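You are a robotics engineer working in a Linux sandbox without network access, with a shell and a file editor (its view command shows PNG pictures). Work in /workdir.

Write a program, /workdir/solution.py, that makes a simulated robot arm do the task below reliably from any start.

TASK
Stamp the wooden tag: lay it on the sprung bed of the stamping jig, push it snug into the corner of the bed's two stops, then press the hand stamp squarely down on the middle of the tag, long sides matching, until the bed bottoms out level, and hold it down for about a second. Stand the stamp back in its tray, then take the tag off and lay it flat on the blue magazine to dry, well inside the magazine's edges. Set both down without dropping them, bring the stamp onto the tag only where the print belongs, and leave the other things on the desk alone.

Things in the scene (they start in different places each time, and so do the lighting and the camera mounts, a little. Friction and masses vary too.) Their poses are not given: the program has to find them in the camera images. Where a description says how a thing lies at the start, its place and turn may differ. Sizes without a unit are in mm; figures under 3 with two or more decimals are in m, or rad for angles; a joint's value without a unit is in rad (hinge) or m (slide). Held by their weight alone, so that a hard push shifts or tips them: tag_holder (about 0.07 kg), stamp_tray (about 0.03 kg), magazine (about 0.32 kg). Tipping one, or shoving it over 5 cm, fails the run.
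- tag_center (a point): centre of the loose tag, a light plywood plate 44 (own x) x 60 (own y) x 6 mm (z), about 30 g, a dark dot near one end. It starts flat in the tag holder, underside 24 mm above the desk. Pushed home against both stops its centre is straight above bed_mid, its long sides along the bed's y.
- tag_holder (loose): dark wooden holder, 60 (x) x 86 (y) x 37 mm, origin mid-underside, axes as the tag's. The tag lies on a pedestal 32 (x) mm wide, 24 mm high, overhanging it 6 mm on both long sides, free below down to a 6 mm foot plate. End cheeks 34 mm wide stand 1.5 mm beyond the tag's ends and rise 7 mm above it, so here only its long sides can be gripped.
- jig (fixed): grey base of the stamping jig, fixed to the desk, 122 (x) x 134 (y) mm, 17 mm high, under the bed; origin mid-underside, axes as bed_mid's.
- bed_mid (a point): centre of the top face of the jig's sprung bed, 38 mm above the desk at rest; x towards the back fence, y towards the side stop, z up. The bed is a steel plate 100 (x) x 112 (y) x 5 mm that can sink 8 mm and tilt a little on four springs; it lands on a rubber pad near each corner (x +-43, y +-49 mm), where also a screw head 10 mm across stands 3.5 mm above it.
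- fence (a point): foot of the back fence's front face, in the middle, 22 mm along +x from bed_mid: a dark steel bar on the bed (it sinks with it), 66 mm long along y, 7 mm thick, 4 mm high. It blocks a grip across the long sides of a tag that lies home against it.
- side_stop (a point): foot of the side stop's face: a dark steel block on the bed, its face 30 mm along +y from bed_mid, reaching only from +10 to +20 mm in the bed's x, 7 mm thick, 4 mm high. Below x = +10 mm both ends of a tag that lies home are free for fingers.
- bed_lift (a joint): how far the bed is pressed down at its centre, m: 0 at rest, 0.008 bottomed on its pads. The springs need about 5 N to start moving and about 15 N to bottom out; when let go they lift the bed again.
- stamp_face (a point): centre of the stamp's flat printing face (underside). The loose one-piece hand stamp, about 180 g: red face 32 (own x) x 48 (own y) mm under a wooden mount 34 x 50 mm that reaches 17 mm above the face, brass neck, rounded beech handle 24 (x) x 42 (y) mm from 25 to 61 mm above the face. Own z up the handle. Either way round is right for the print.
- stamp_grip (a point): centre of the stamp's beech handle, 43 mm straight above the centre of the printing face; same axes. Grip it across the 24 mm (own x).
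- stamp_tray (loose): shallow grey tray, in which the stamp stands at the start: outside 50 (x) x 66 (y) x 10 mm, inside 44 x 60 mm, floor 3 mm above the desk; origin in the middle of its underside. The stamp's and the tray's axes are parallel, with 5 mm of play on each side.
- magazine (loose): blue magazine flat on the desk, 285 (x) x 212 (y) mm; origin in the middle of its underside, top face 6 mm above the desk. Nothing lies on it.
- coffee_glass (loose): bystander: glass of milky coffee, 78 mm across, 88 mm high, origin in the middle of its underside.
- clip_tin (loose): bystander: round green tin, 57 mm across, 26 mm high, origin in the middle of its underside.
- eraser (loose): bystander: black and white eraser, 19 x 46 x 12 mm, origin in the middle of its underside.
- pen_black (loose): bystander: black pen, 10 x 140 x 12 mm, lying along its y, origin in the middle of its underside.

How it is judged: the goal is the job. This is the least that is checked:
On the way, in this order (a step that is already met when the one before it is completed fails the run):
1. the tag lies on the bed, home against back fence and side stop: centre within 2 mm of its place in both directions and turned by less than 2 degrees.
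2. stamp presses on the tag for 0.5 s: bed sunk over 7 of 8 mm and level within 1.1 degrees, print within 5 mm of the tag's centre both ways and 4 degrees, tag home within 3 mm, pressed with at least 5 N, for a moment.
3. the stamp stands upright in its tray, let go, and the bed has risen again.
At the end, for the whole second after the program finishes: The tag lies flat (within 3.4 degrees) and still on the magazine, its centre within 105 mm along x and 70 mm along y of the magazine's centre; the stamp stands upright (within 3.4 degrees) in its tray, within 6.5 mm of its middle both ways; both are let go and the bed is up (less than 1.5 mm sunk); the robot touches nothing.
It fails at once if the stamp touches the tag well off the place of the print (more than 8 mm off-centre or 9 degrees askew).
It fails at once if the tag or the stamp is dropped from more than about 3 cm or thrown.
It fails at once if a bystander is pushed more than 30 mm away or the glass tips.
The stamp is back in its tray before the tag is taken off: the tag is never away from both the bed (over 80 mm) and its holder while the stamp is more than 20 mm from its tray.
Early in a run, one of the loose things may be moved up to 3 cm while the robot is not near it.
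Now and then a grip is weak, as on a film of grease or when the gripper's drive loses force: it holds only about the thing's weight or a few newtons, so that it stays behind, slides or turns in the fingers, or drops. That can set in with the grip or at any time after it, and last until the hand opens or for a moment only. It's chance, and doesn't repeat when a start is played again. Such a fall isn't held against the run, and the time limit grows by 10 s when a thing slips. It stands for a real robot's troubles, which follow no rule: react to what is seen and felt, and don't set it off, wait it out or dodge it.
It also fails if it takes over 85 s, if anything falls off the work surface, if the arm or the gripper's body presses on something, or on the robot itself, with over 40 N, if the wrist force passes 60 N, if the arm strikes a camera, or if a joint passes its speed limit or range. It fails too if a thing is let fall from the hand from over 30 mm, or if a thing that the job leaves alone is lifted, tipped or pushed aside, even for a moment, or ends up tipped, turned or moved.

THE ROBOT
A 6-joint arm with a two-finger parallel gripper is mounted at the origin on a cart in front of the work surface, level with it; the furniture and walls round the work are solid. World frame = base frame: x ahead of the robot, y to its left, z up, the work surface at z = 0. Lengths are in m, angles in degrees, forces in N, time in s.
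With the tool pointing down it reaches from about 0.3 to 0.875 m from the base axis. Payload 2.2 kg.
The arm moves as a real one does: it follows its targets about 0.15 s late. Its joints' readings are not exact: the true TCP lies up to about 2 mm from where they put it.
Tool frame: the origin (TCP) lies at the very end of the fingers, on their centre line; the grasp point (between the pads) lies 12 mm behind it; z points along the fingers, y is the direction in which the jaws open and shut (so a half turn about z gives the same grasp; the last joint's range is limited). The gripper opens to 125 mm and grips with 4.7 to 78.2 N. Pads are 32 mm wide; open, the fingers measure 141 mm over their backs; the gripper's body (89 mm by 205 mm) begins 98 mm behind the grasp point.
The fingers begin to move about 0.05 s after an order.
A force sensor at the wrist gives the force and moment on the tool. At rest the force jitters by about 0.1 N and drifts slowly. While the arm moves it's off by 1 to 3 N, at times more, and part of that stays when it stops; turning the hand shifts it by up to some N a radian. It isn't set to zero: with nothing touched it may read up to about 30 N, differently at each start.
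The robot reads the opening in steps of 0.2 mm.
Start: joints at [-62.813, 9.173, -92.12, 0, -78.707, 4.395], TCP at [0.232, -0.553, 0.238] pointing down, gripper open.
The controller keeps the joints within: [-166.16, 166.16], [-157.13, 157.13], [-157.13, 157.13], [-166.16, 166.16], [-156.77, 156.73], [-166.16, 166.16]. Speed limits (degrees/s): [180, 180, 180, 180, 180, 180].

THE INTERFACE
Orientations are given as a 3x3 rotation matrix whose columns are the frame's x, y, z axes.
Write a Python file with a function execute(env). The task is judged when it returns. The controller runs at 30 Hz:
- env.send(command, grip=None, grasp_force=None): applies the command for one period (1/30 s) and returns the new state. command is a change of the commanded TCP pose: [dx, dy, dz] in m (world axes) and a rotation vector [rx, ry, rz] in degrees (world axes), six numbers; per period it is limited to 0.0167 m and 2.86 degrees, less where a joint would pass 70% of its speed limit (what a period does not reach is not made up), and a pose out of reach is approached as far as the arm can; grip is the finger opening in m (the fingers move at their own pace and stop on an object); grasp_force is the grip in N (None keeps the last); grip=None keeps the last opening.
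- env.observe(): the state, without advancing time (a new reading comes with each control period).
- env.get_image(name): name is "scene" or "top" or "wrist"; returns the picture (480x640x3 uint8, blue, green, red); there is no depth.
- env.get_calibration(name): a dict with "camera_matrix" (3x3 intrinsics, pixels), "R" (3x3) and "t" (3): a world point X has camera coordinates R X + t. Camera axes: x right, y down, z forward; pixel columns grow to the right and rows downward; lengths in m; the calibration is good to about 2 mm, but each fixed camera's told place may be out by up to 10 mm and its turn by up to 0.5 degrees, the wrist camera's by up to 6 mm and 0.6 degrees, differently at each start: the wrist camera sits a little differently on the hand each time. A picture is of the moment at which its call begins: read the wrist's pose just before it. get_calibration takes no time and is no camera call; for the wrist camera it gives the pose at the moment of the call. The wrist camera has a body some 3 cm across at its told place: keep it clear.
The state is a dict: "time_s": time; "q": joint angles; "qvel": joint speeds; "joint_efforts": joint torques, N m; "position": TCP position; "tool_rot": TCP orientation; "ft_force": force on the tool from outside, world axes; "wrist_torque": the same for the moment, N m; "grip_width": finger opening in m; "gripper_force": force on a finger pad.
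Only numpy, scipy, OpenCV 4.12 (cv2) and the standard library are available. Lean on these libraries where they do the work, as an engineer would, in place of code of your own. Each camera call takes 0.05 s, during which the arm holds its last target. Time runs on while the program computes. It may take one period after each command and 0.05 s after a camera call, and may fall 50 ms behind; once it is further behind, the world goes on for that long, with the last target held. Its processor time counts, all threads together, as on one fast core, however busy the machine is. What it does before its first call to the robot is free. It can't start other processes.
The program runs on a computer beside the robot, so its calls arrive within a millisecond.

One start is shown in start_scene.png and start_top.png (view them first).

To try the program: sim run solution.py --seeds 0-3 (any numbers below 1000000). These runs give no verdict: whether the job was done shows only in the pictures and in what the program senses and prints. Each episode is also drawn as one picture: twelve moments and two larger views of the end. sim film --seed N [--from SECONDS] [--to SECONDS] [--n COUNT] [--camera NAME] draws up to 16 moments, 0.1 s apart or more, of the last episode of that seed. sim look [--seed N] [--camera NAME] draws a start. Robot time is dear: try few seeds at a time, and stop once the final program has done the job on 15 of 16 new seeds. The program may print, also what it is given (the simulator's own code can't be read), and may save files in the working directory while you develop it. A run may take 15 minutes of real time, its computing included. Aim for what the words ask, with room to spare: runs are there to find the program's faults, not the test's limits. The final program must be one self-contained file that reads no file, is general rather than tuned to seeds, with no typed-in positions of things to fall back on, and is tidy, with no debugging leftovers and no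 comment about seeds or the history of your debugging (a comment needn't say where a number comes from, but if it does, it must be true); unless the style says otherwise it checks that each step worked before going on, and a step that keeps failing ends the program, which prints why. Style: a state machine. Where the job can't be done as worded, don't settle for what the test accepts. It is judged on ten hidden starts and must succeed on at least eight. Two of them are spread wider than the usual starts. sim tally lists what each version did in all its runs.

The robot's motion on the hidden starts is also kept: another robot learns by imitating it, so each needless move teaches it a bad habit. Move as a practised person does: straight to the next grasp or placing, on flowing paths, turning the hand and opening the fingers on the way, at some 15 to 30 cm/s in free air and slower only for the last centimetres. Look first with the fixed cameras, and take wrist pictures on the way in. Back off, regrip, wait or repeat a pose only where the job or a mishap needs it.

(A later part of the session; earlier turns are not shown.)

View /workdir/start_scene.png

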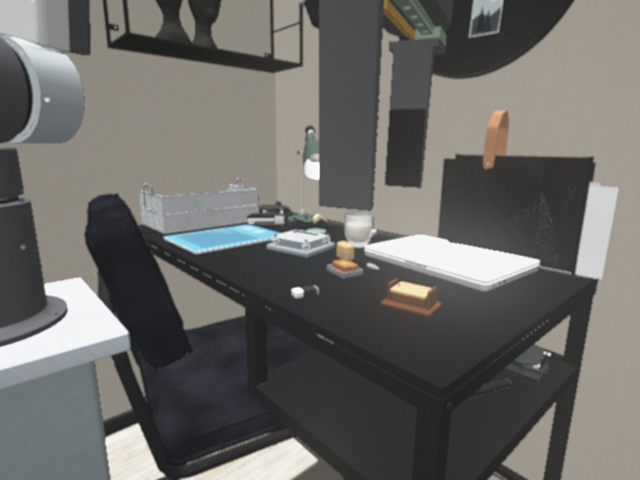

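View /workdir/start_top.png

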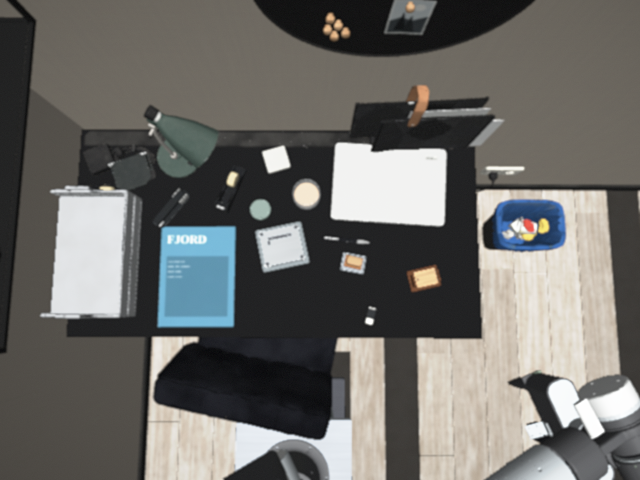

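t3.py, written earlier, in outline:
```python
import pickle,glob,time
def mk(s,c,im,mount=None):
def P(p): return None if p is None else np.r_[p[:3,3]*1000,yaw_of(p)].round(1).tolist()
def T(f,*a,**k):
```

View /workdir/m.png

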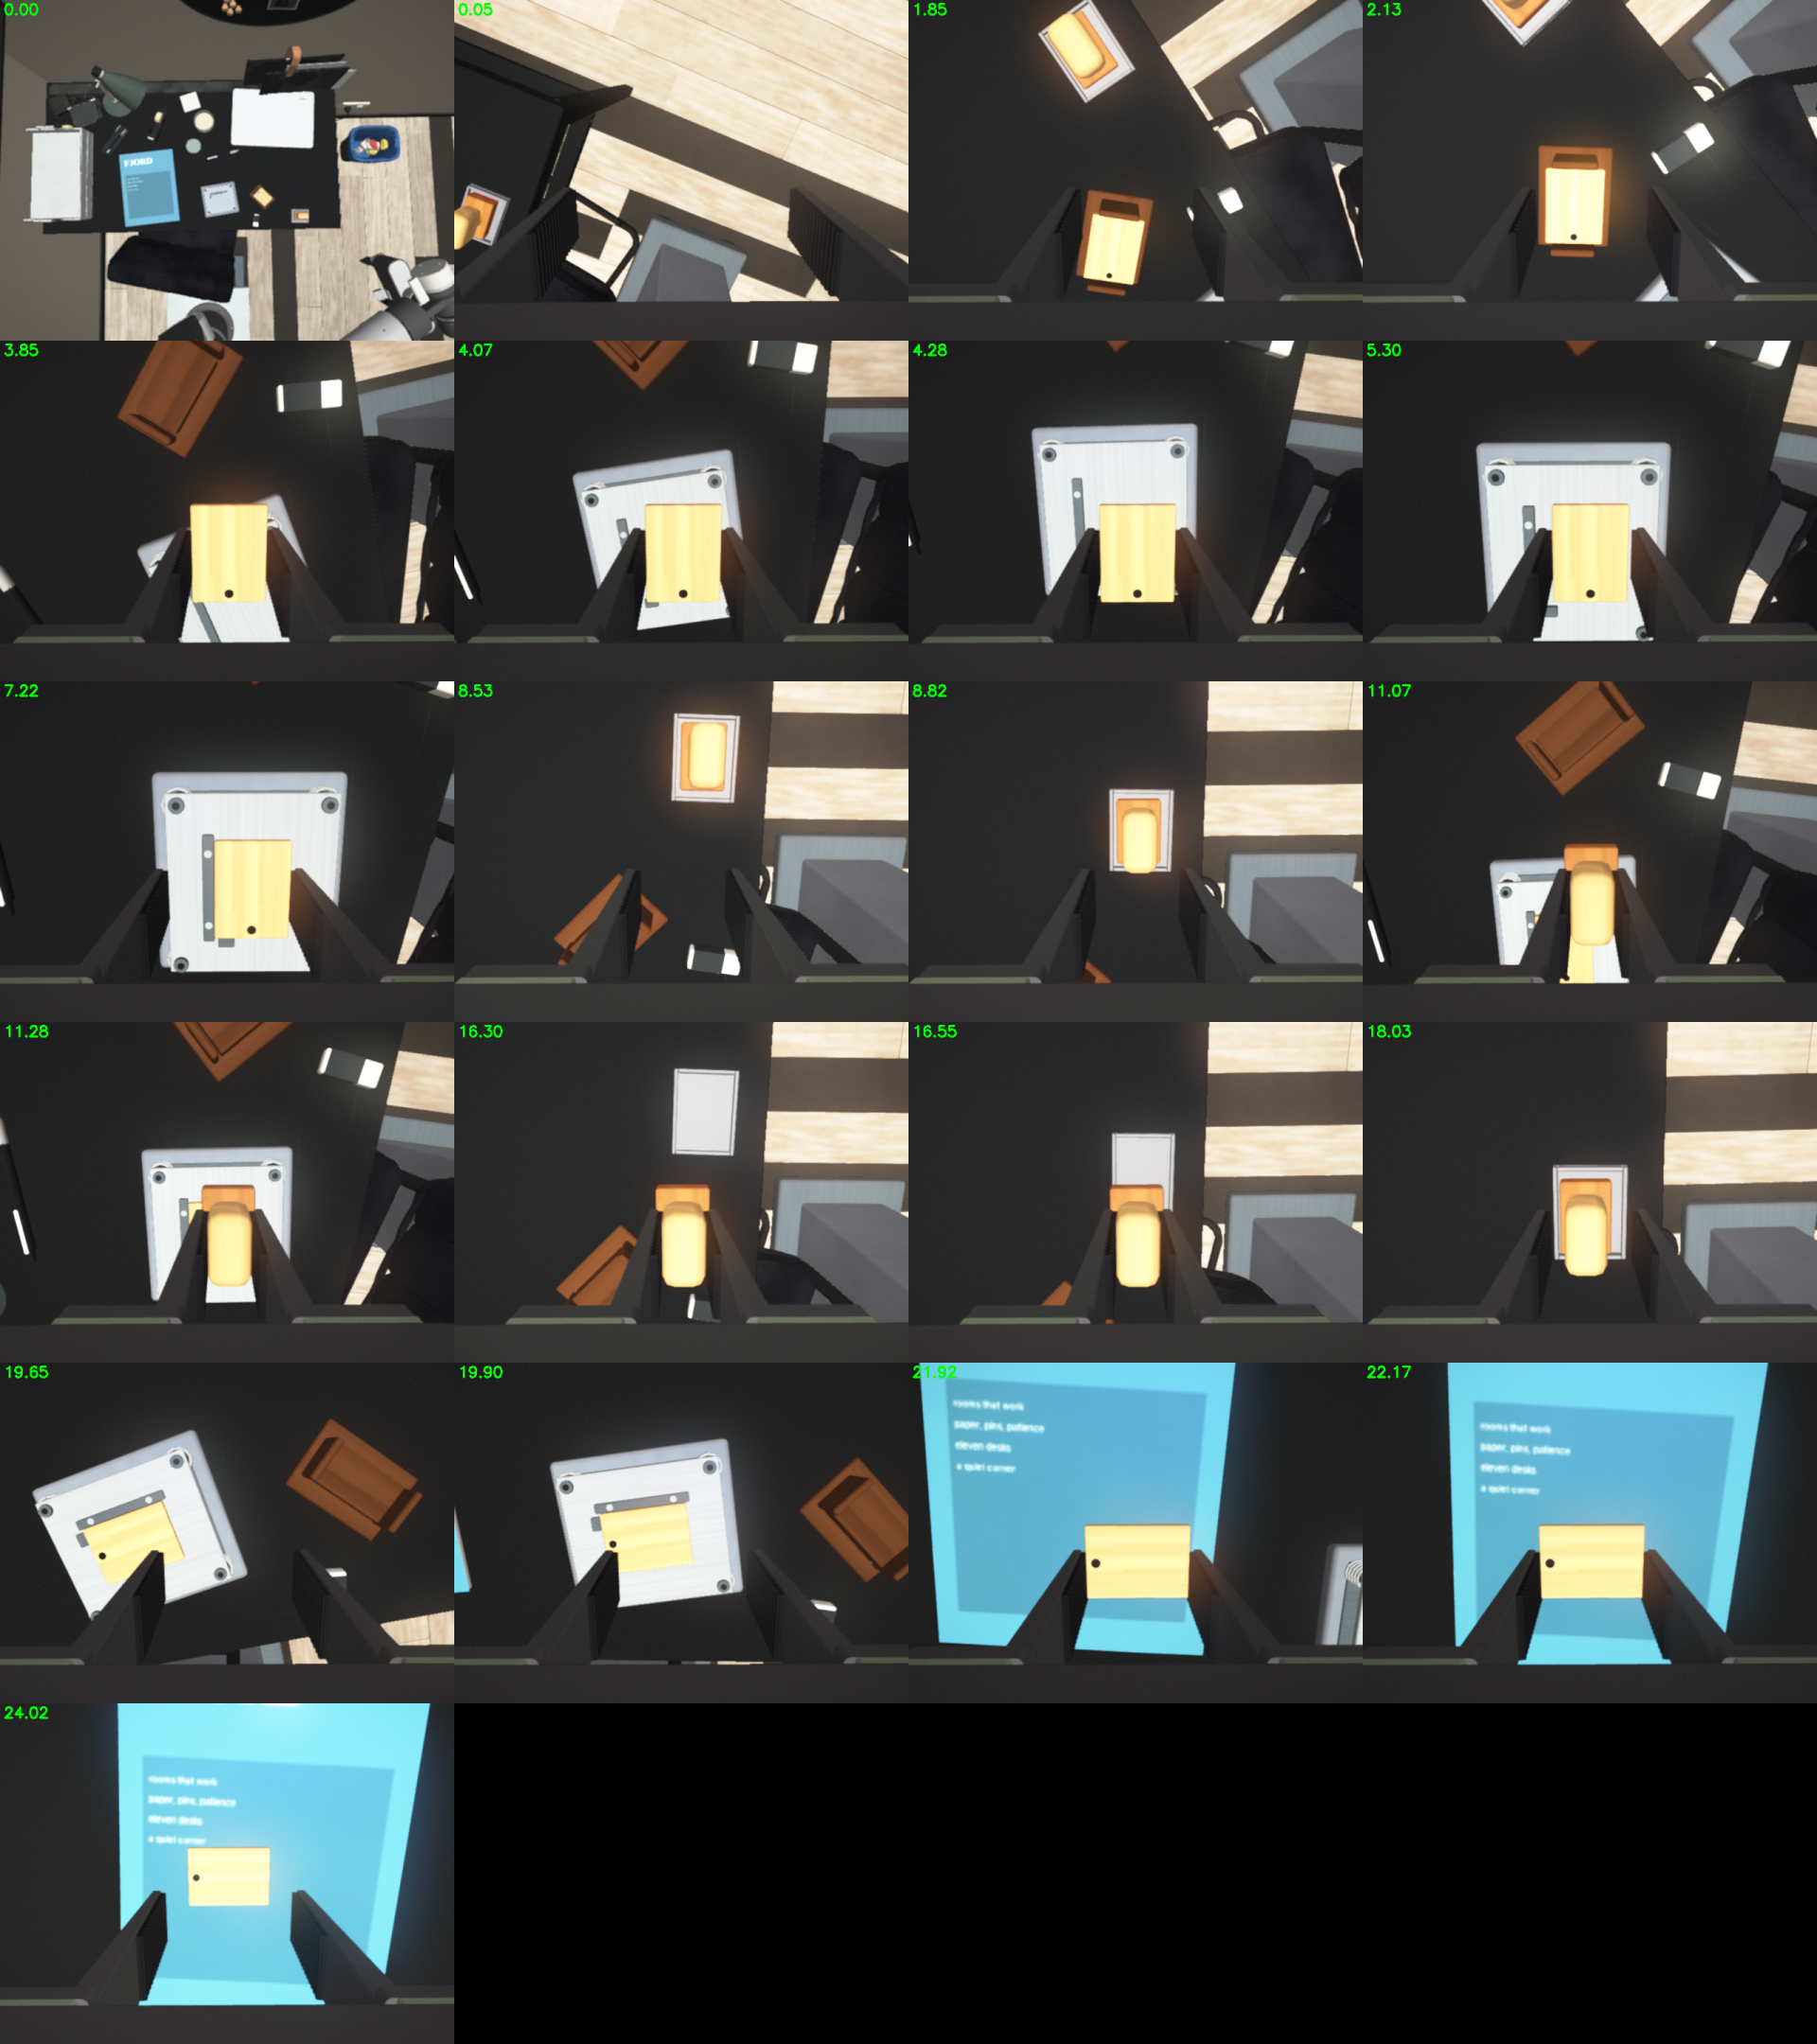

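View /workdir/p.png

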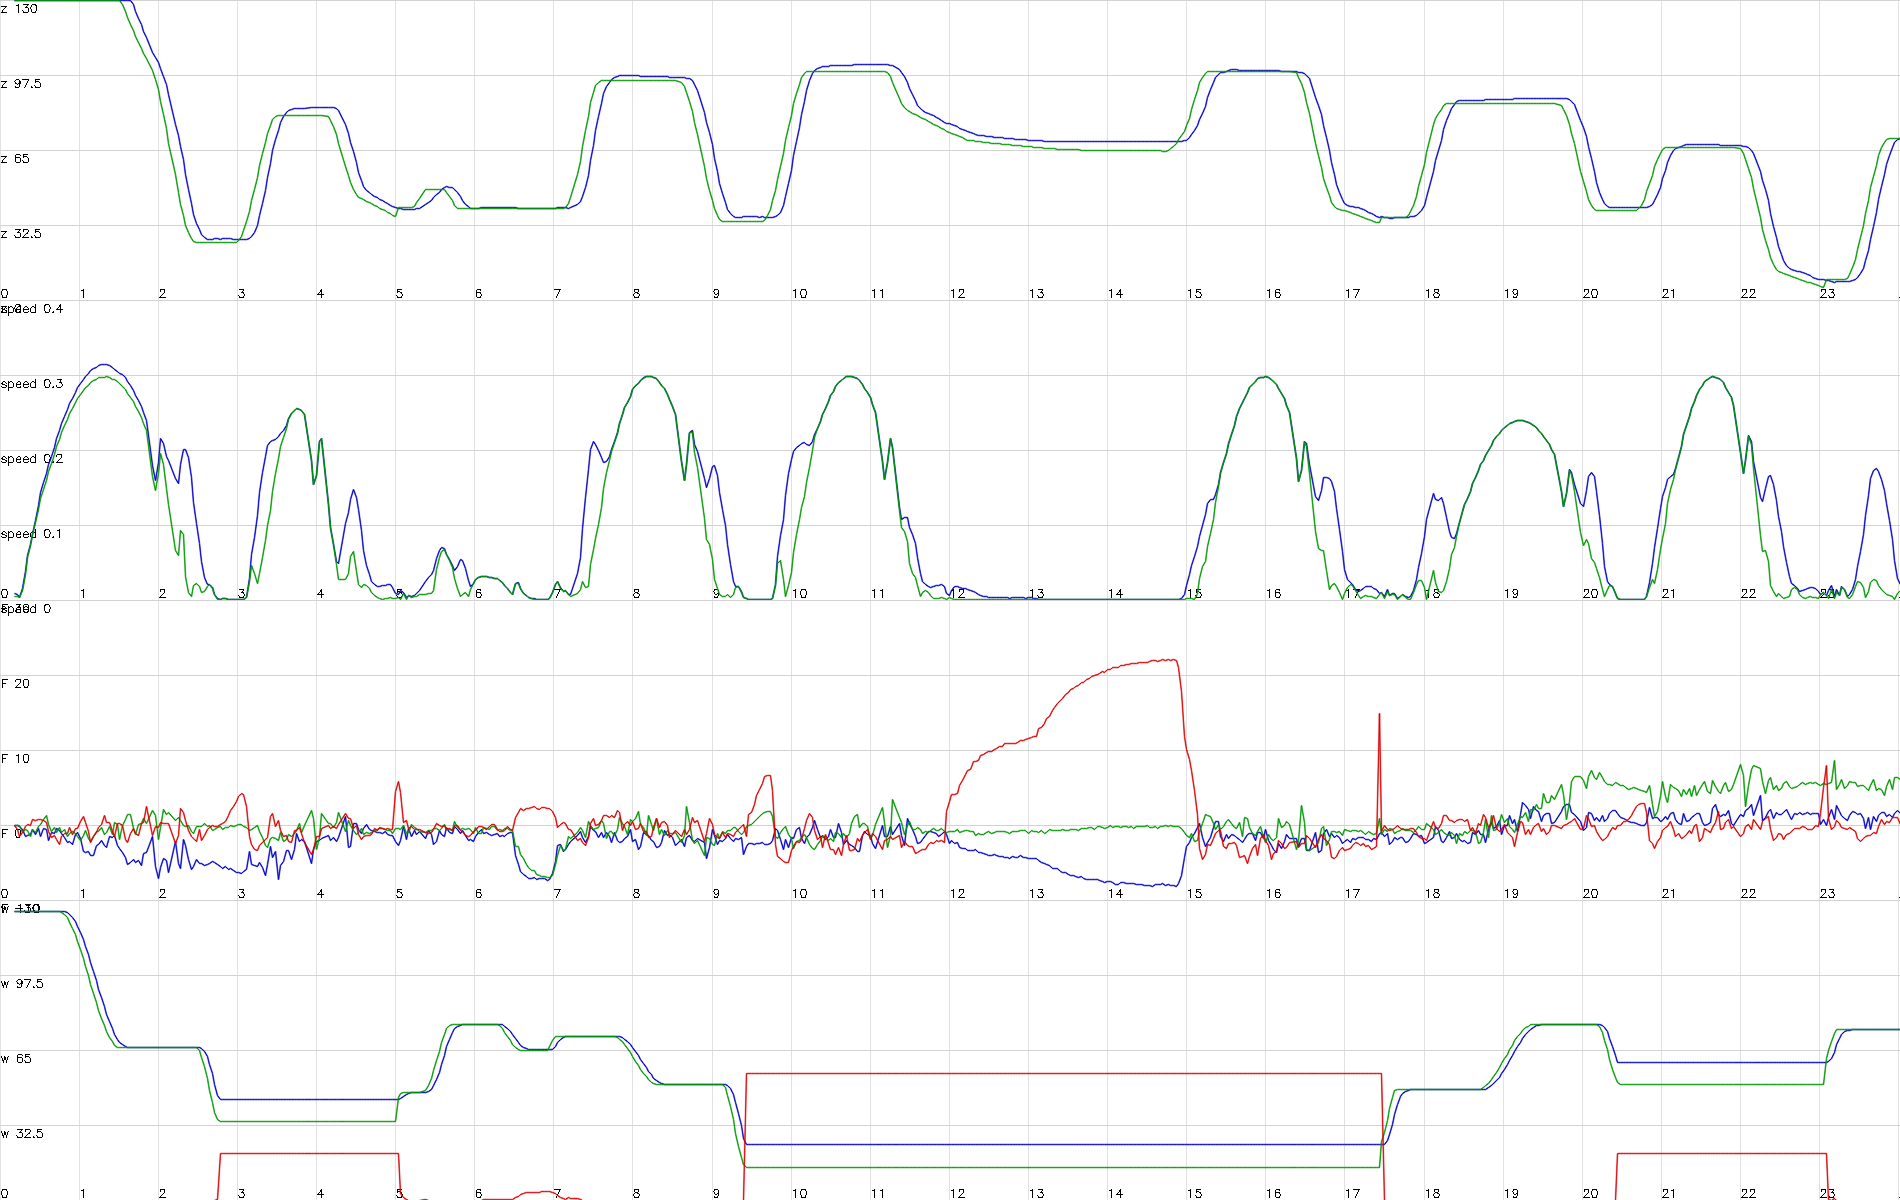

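```bash
cd /workdir; cat > t4.py <<'E'
from t3 import *
log,shots=pickle.load(open(glob.glob('d/r_002*')[0],'rb'))
t,n,s,c,im=shots[1];mount,_=calibrate_wrist(mk(s,c,im),s['grip_width'])
FLIP = frame(turn=(180, 0, 0));held=inv(flat(0, 0, 33 * MM, -90) @ FLIP)
ims=[]
for i in (10,11,12,13,14,15):
    t,n,s,c,im=shots[i];v=mk(s,c,im,mount)
    g=v.tool@held if 10<i<15 else flat(.4275,-.369,.003,-.5)
    o=cv2.resize(im,None,fx=3,fy=3,interpolation=cv2.INTER_CUBIC)
    p=see_stamp(v,g,.01,spread=(0,.003,.003,5,0,0));print(P(inv(g)@p),tilt_of(inv(g)@p))
    for pp,col in((g,(255,0,0)),(p,(0,255,0))):
      for sh in (STAMP_TOP,):
        for q in v.project(apply(pp,outline(v,sh,pp)[0])):cv2.circle(o,tuple(((q+.5)*3-.5).round().astype(int).tolist()),1,col,-1)
    y=450 if i in(10,15) else 620
    ims.append(o[y:y+620,760:1260])
cv2.imwrite('m.png',np.vstack([np.hstack(ims[:3]),np.hstack(ims[3:])]))
E
python3 t4.py
```

View /workdir/m.png

```text
[0.0, -1.5, 0.6, -0.0] 2.052471677409937
[0.0, -5.6, 1.6, -0.0] 7.445218271954875
[0.0, -4.7, 1.1, -0.0] 6.548750080849416
[0.0, -5.7, 3.0, 0.0] 7.048689090975642
[0.0, -5.3, 2.7, -0.0] 6.619943719976986
[0.9, -4.1, 2.1, -0.0] 6.098289637498126
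```

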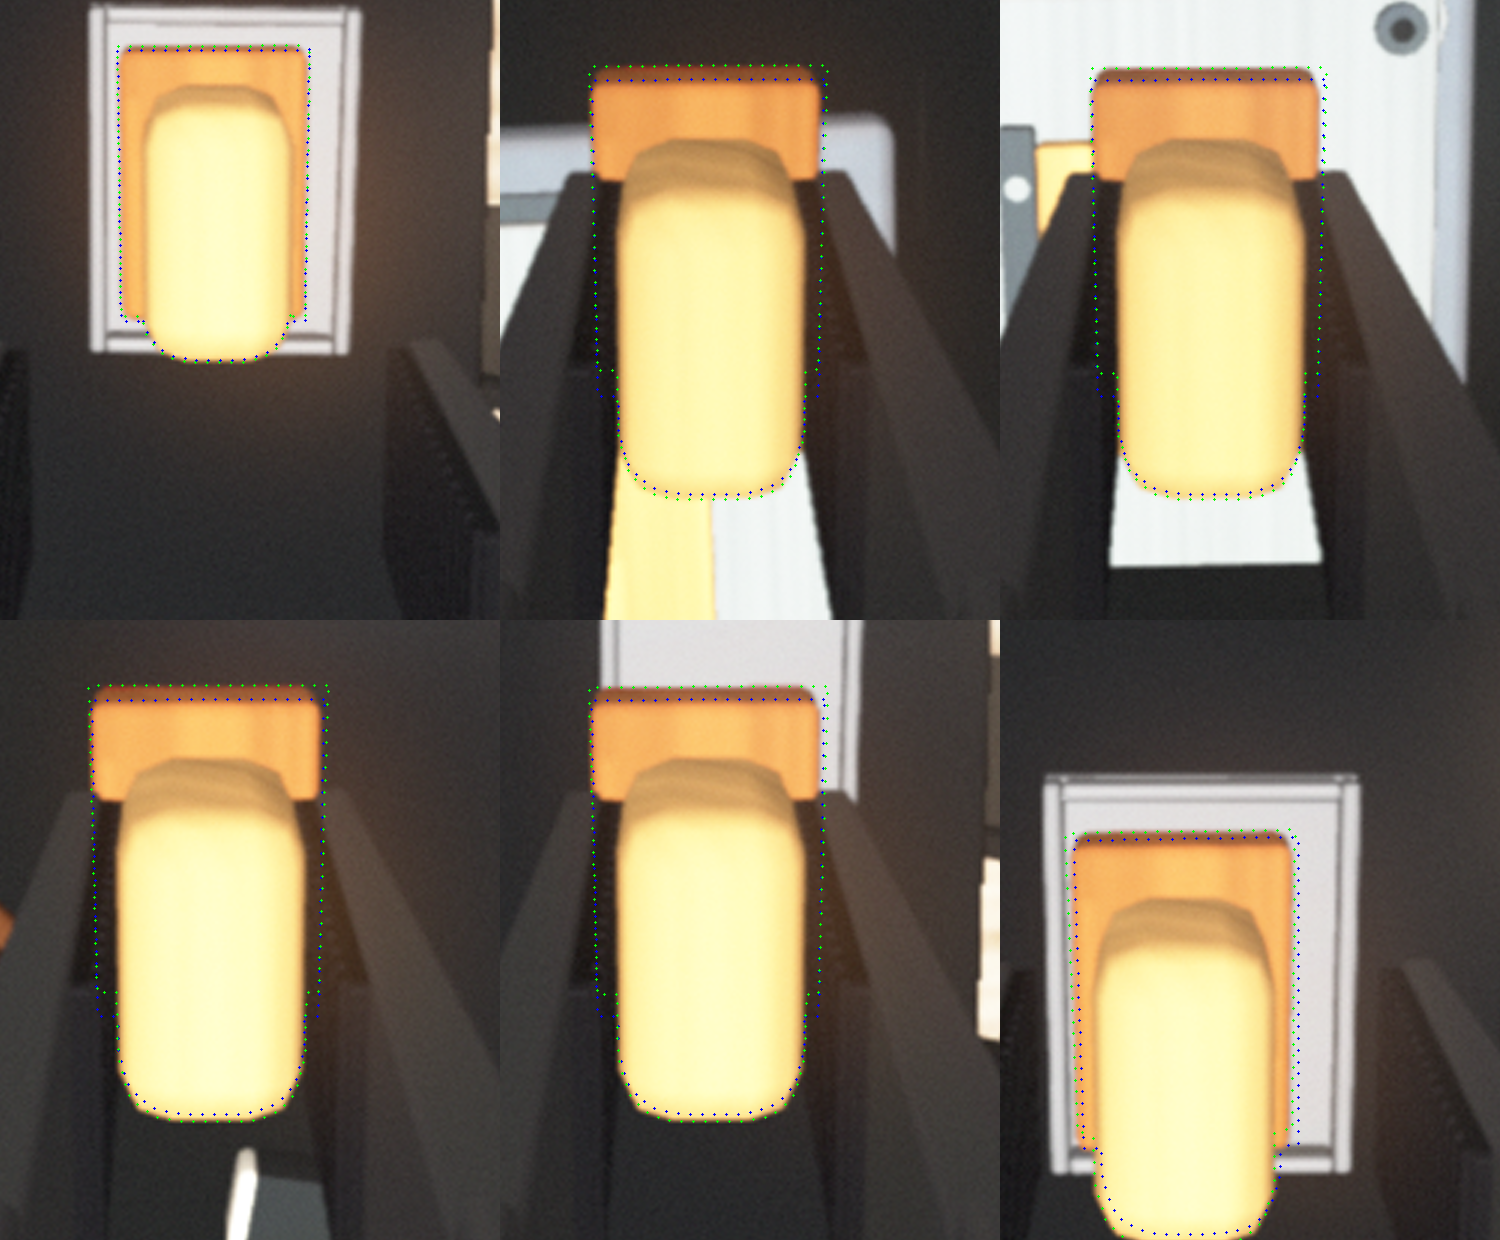

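```bash
cd /workdir; cat > t5.py <<'E'
from t3 import *
FLIP = frame(turn=(180, 0, 0));held=inv(flat(0, 0, 33 * MM, -90) @ FLIP)
log,shots=pickle.load(open(glob.glob('d/r_002*')[0],'rb'))
t,n,s,c,im=shots[1];mount,_=calibrate_wrist(mk(s,c,im),s['grip_width'])
V=[]
for i in (2,9,10,11,12,13,14,15):
    t,n,s,c,im=shots[i];v=mk(s,c,im,mount)
    V.append((v,v.tool@held if 10<i<15 else flat(.4275,-.369,.003,-.5) if i<15 else flat(.4285,-.368,.003,-1.2)))
def handle(rv,rt):
    pts=[]
    for z,ins in [(25,rt),(25+rt*.3,rt*.3),(25+rt,0),(61-rt,0),(61-rt*.3,rt*.3),(61,rt)]:
        for sx,sy in product((1,-1),repeat=2):
            for a in np.radians((0,30,60,90)):pts.append((sx*(12-rv+(rv-ins)*np.cos(a)),sy*(21-rv+(rv-ins)*np.sin(a)),z))
    return np.array(pts)*MM
for r in (6,7,8):
  for zb,mr in ((3,2),(5,1.5),(3,3)):
    sh=[np.vstack([rounded_box((-17,17),(-25,25),(zb,17),mr),box((-16,16),(-24,24),(0,))]),rounded_box((-12,12),(-21,21),(25,61),r)]
    out=[]
    for v,g in V:
        L=np.minimum((v.red-v.blue)/70,v.red/130).clip(0,1)
        p,share=fit_outline(v,L,sh,g,(.002,.008,.008,10,0,2),(8,4,2));d=inv(g)@p
        h=apply(d,(0,0,.04))*1000
        out.append('%4.1f %4.1f %4.1f %.2f'%(h[1],h[2]-40,np.degrees(d[2,1]),share))
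    print(r,zb,mr,' | '.join(out))
E
python3 t5.py
```

```text
6 3 2  0.5  2.8 -1.2 0.95 |  0.4  2.6 -0.2 0.97 | -0.8  2.7  1.4 0.96 | -1.4  2.8  2.6 0.83 | -0.0  0.1  1.9 0.96 | -2.0  4.7  2.7 0.94 | -1.0  2.7  2.2 0.98 | -0.9  1.6  1.6 0.97
6 5 1.5  0.5  2.6 -1.2 0.96 |  0.4  2.1 -0.2 0.98 | -0.7  2.1  1.0 0.96 | -0.5  1.0  1.6 0.85 |  0.5 -1.0  1.3 0.96 | -1.5  3.7  2.1 0.94 | -0.6  1.8  1.7 0.96 | -0.7  1.1  1.3 0.97
6 3 3  0.7  4.1 -1.4 0.95 |  0.6  4.3 -0.7 0.99 | -1.3  4.2  1.7 0.96 | -2.1  4.2  3.0 0.83 | -0.9  1.9  2.5 0.92 | -2.8  6.2  3.1 0.94 | -2.0  4.5  2.9 0.96 | -1.7  3.3  2.2 0.97
7 3 2  0.2  3.3 -0.7 0.95 |  0.4  2.7 -0.1 0.99 | -0.5  2.7  0.8 1.00 | -1.0  2.7  1.7 0.85 |  0.5 -0.1  1.1 0.98 | -1.7  4.8  2.1 1.00 | -0.6  2.7  1.5 1.00 | -0.6  1.8  0.9 1.00
7 5 1.5  0.1  2.6 -0.5 0.96 |  0.3  2.2 -0.0 1.00 | -0.4  2.1  0.5 1.00 | -0.3  1.4  1.1 0.85 |  0.9 -0.9  0.7 0.96 | -1.4  4.2  1.7 1.00 | -0.3  2.0  1.2 1.00 | -0.4  1.3  0.7 1.00
7 3 3  0.4  4.4 -0.9 0.97 |  0.5  4.0 -0.3 0.99 | -0.9  4.2  1.1 0.99 | -1.8  4.3  2.3 0.83 | -0.6  2.0  2.0 0.98 | -2.4  6.2  2.6 1.00 | -1.5  4.5  2.2 1.00 | -1.4  3.4  1.6 1.00
8 3 2 -0.1  3.1 -0.2 0.98 |  0.3  2.7  0.0 1.00 | -0.2  2.9  0.3 1.00 | -0.5  2.7  1.0 0.85 |  0.7  0.3  0.5 0.98 | -1.3  4.8  1.3 1.00 | -0.4  3.1  0.9 1.00 | -0.3  2.0  0.3 0.98
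8 5 1.5 -0.2  2.7 -0.0 0.99 |  0.3  2.1  0.1 1.00 | -0.1  2.3 -0.1 1.00 |  0.1  1.5  0.4 0.85 |  1.2 -0.6  0.1 0.96 | -1.0  4.3  1.1 1.00 | -0.0  2.4  0.6 1.00 | -0.1  1.6  0.1 0.97
8 3 3  0.1  4.5 -0.4 1.00 |  0.4  4.1 -0.1 0.99 | -0.7  4.4  0.6 1.00 | -1.3  4.2  1.6 0.85 | -0.2  2.1  1.3 0.96 | -2.2  6.6  2.1 1.00 | -1.2  4.8  1.6 1.00 | -1.0  3.6  1.0 0.98
```

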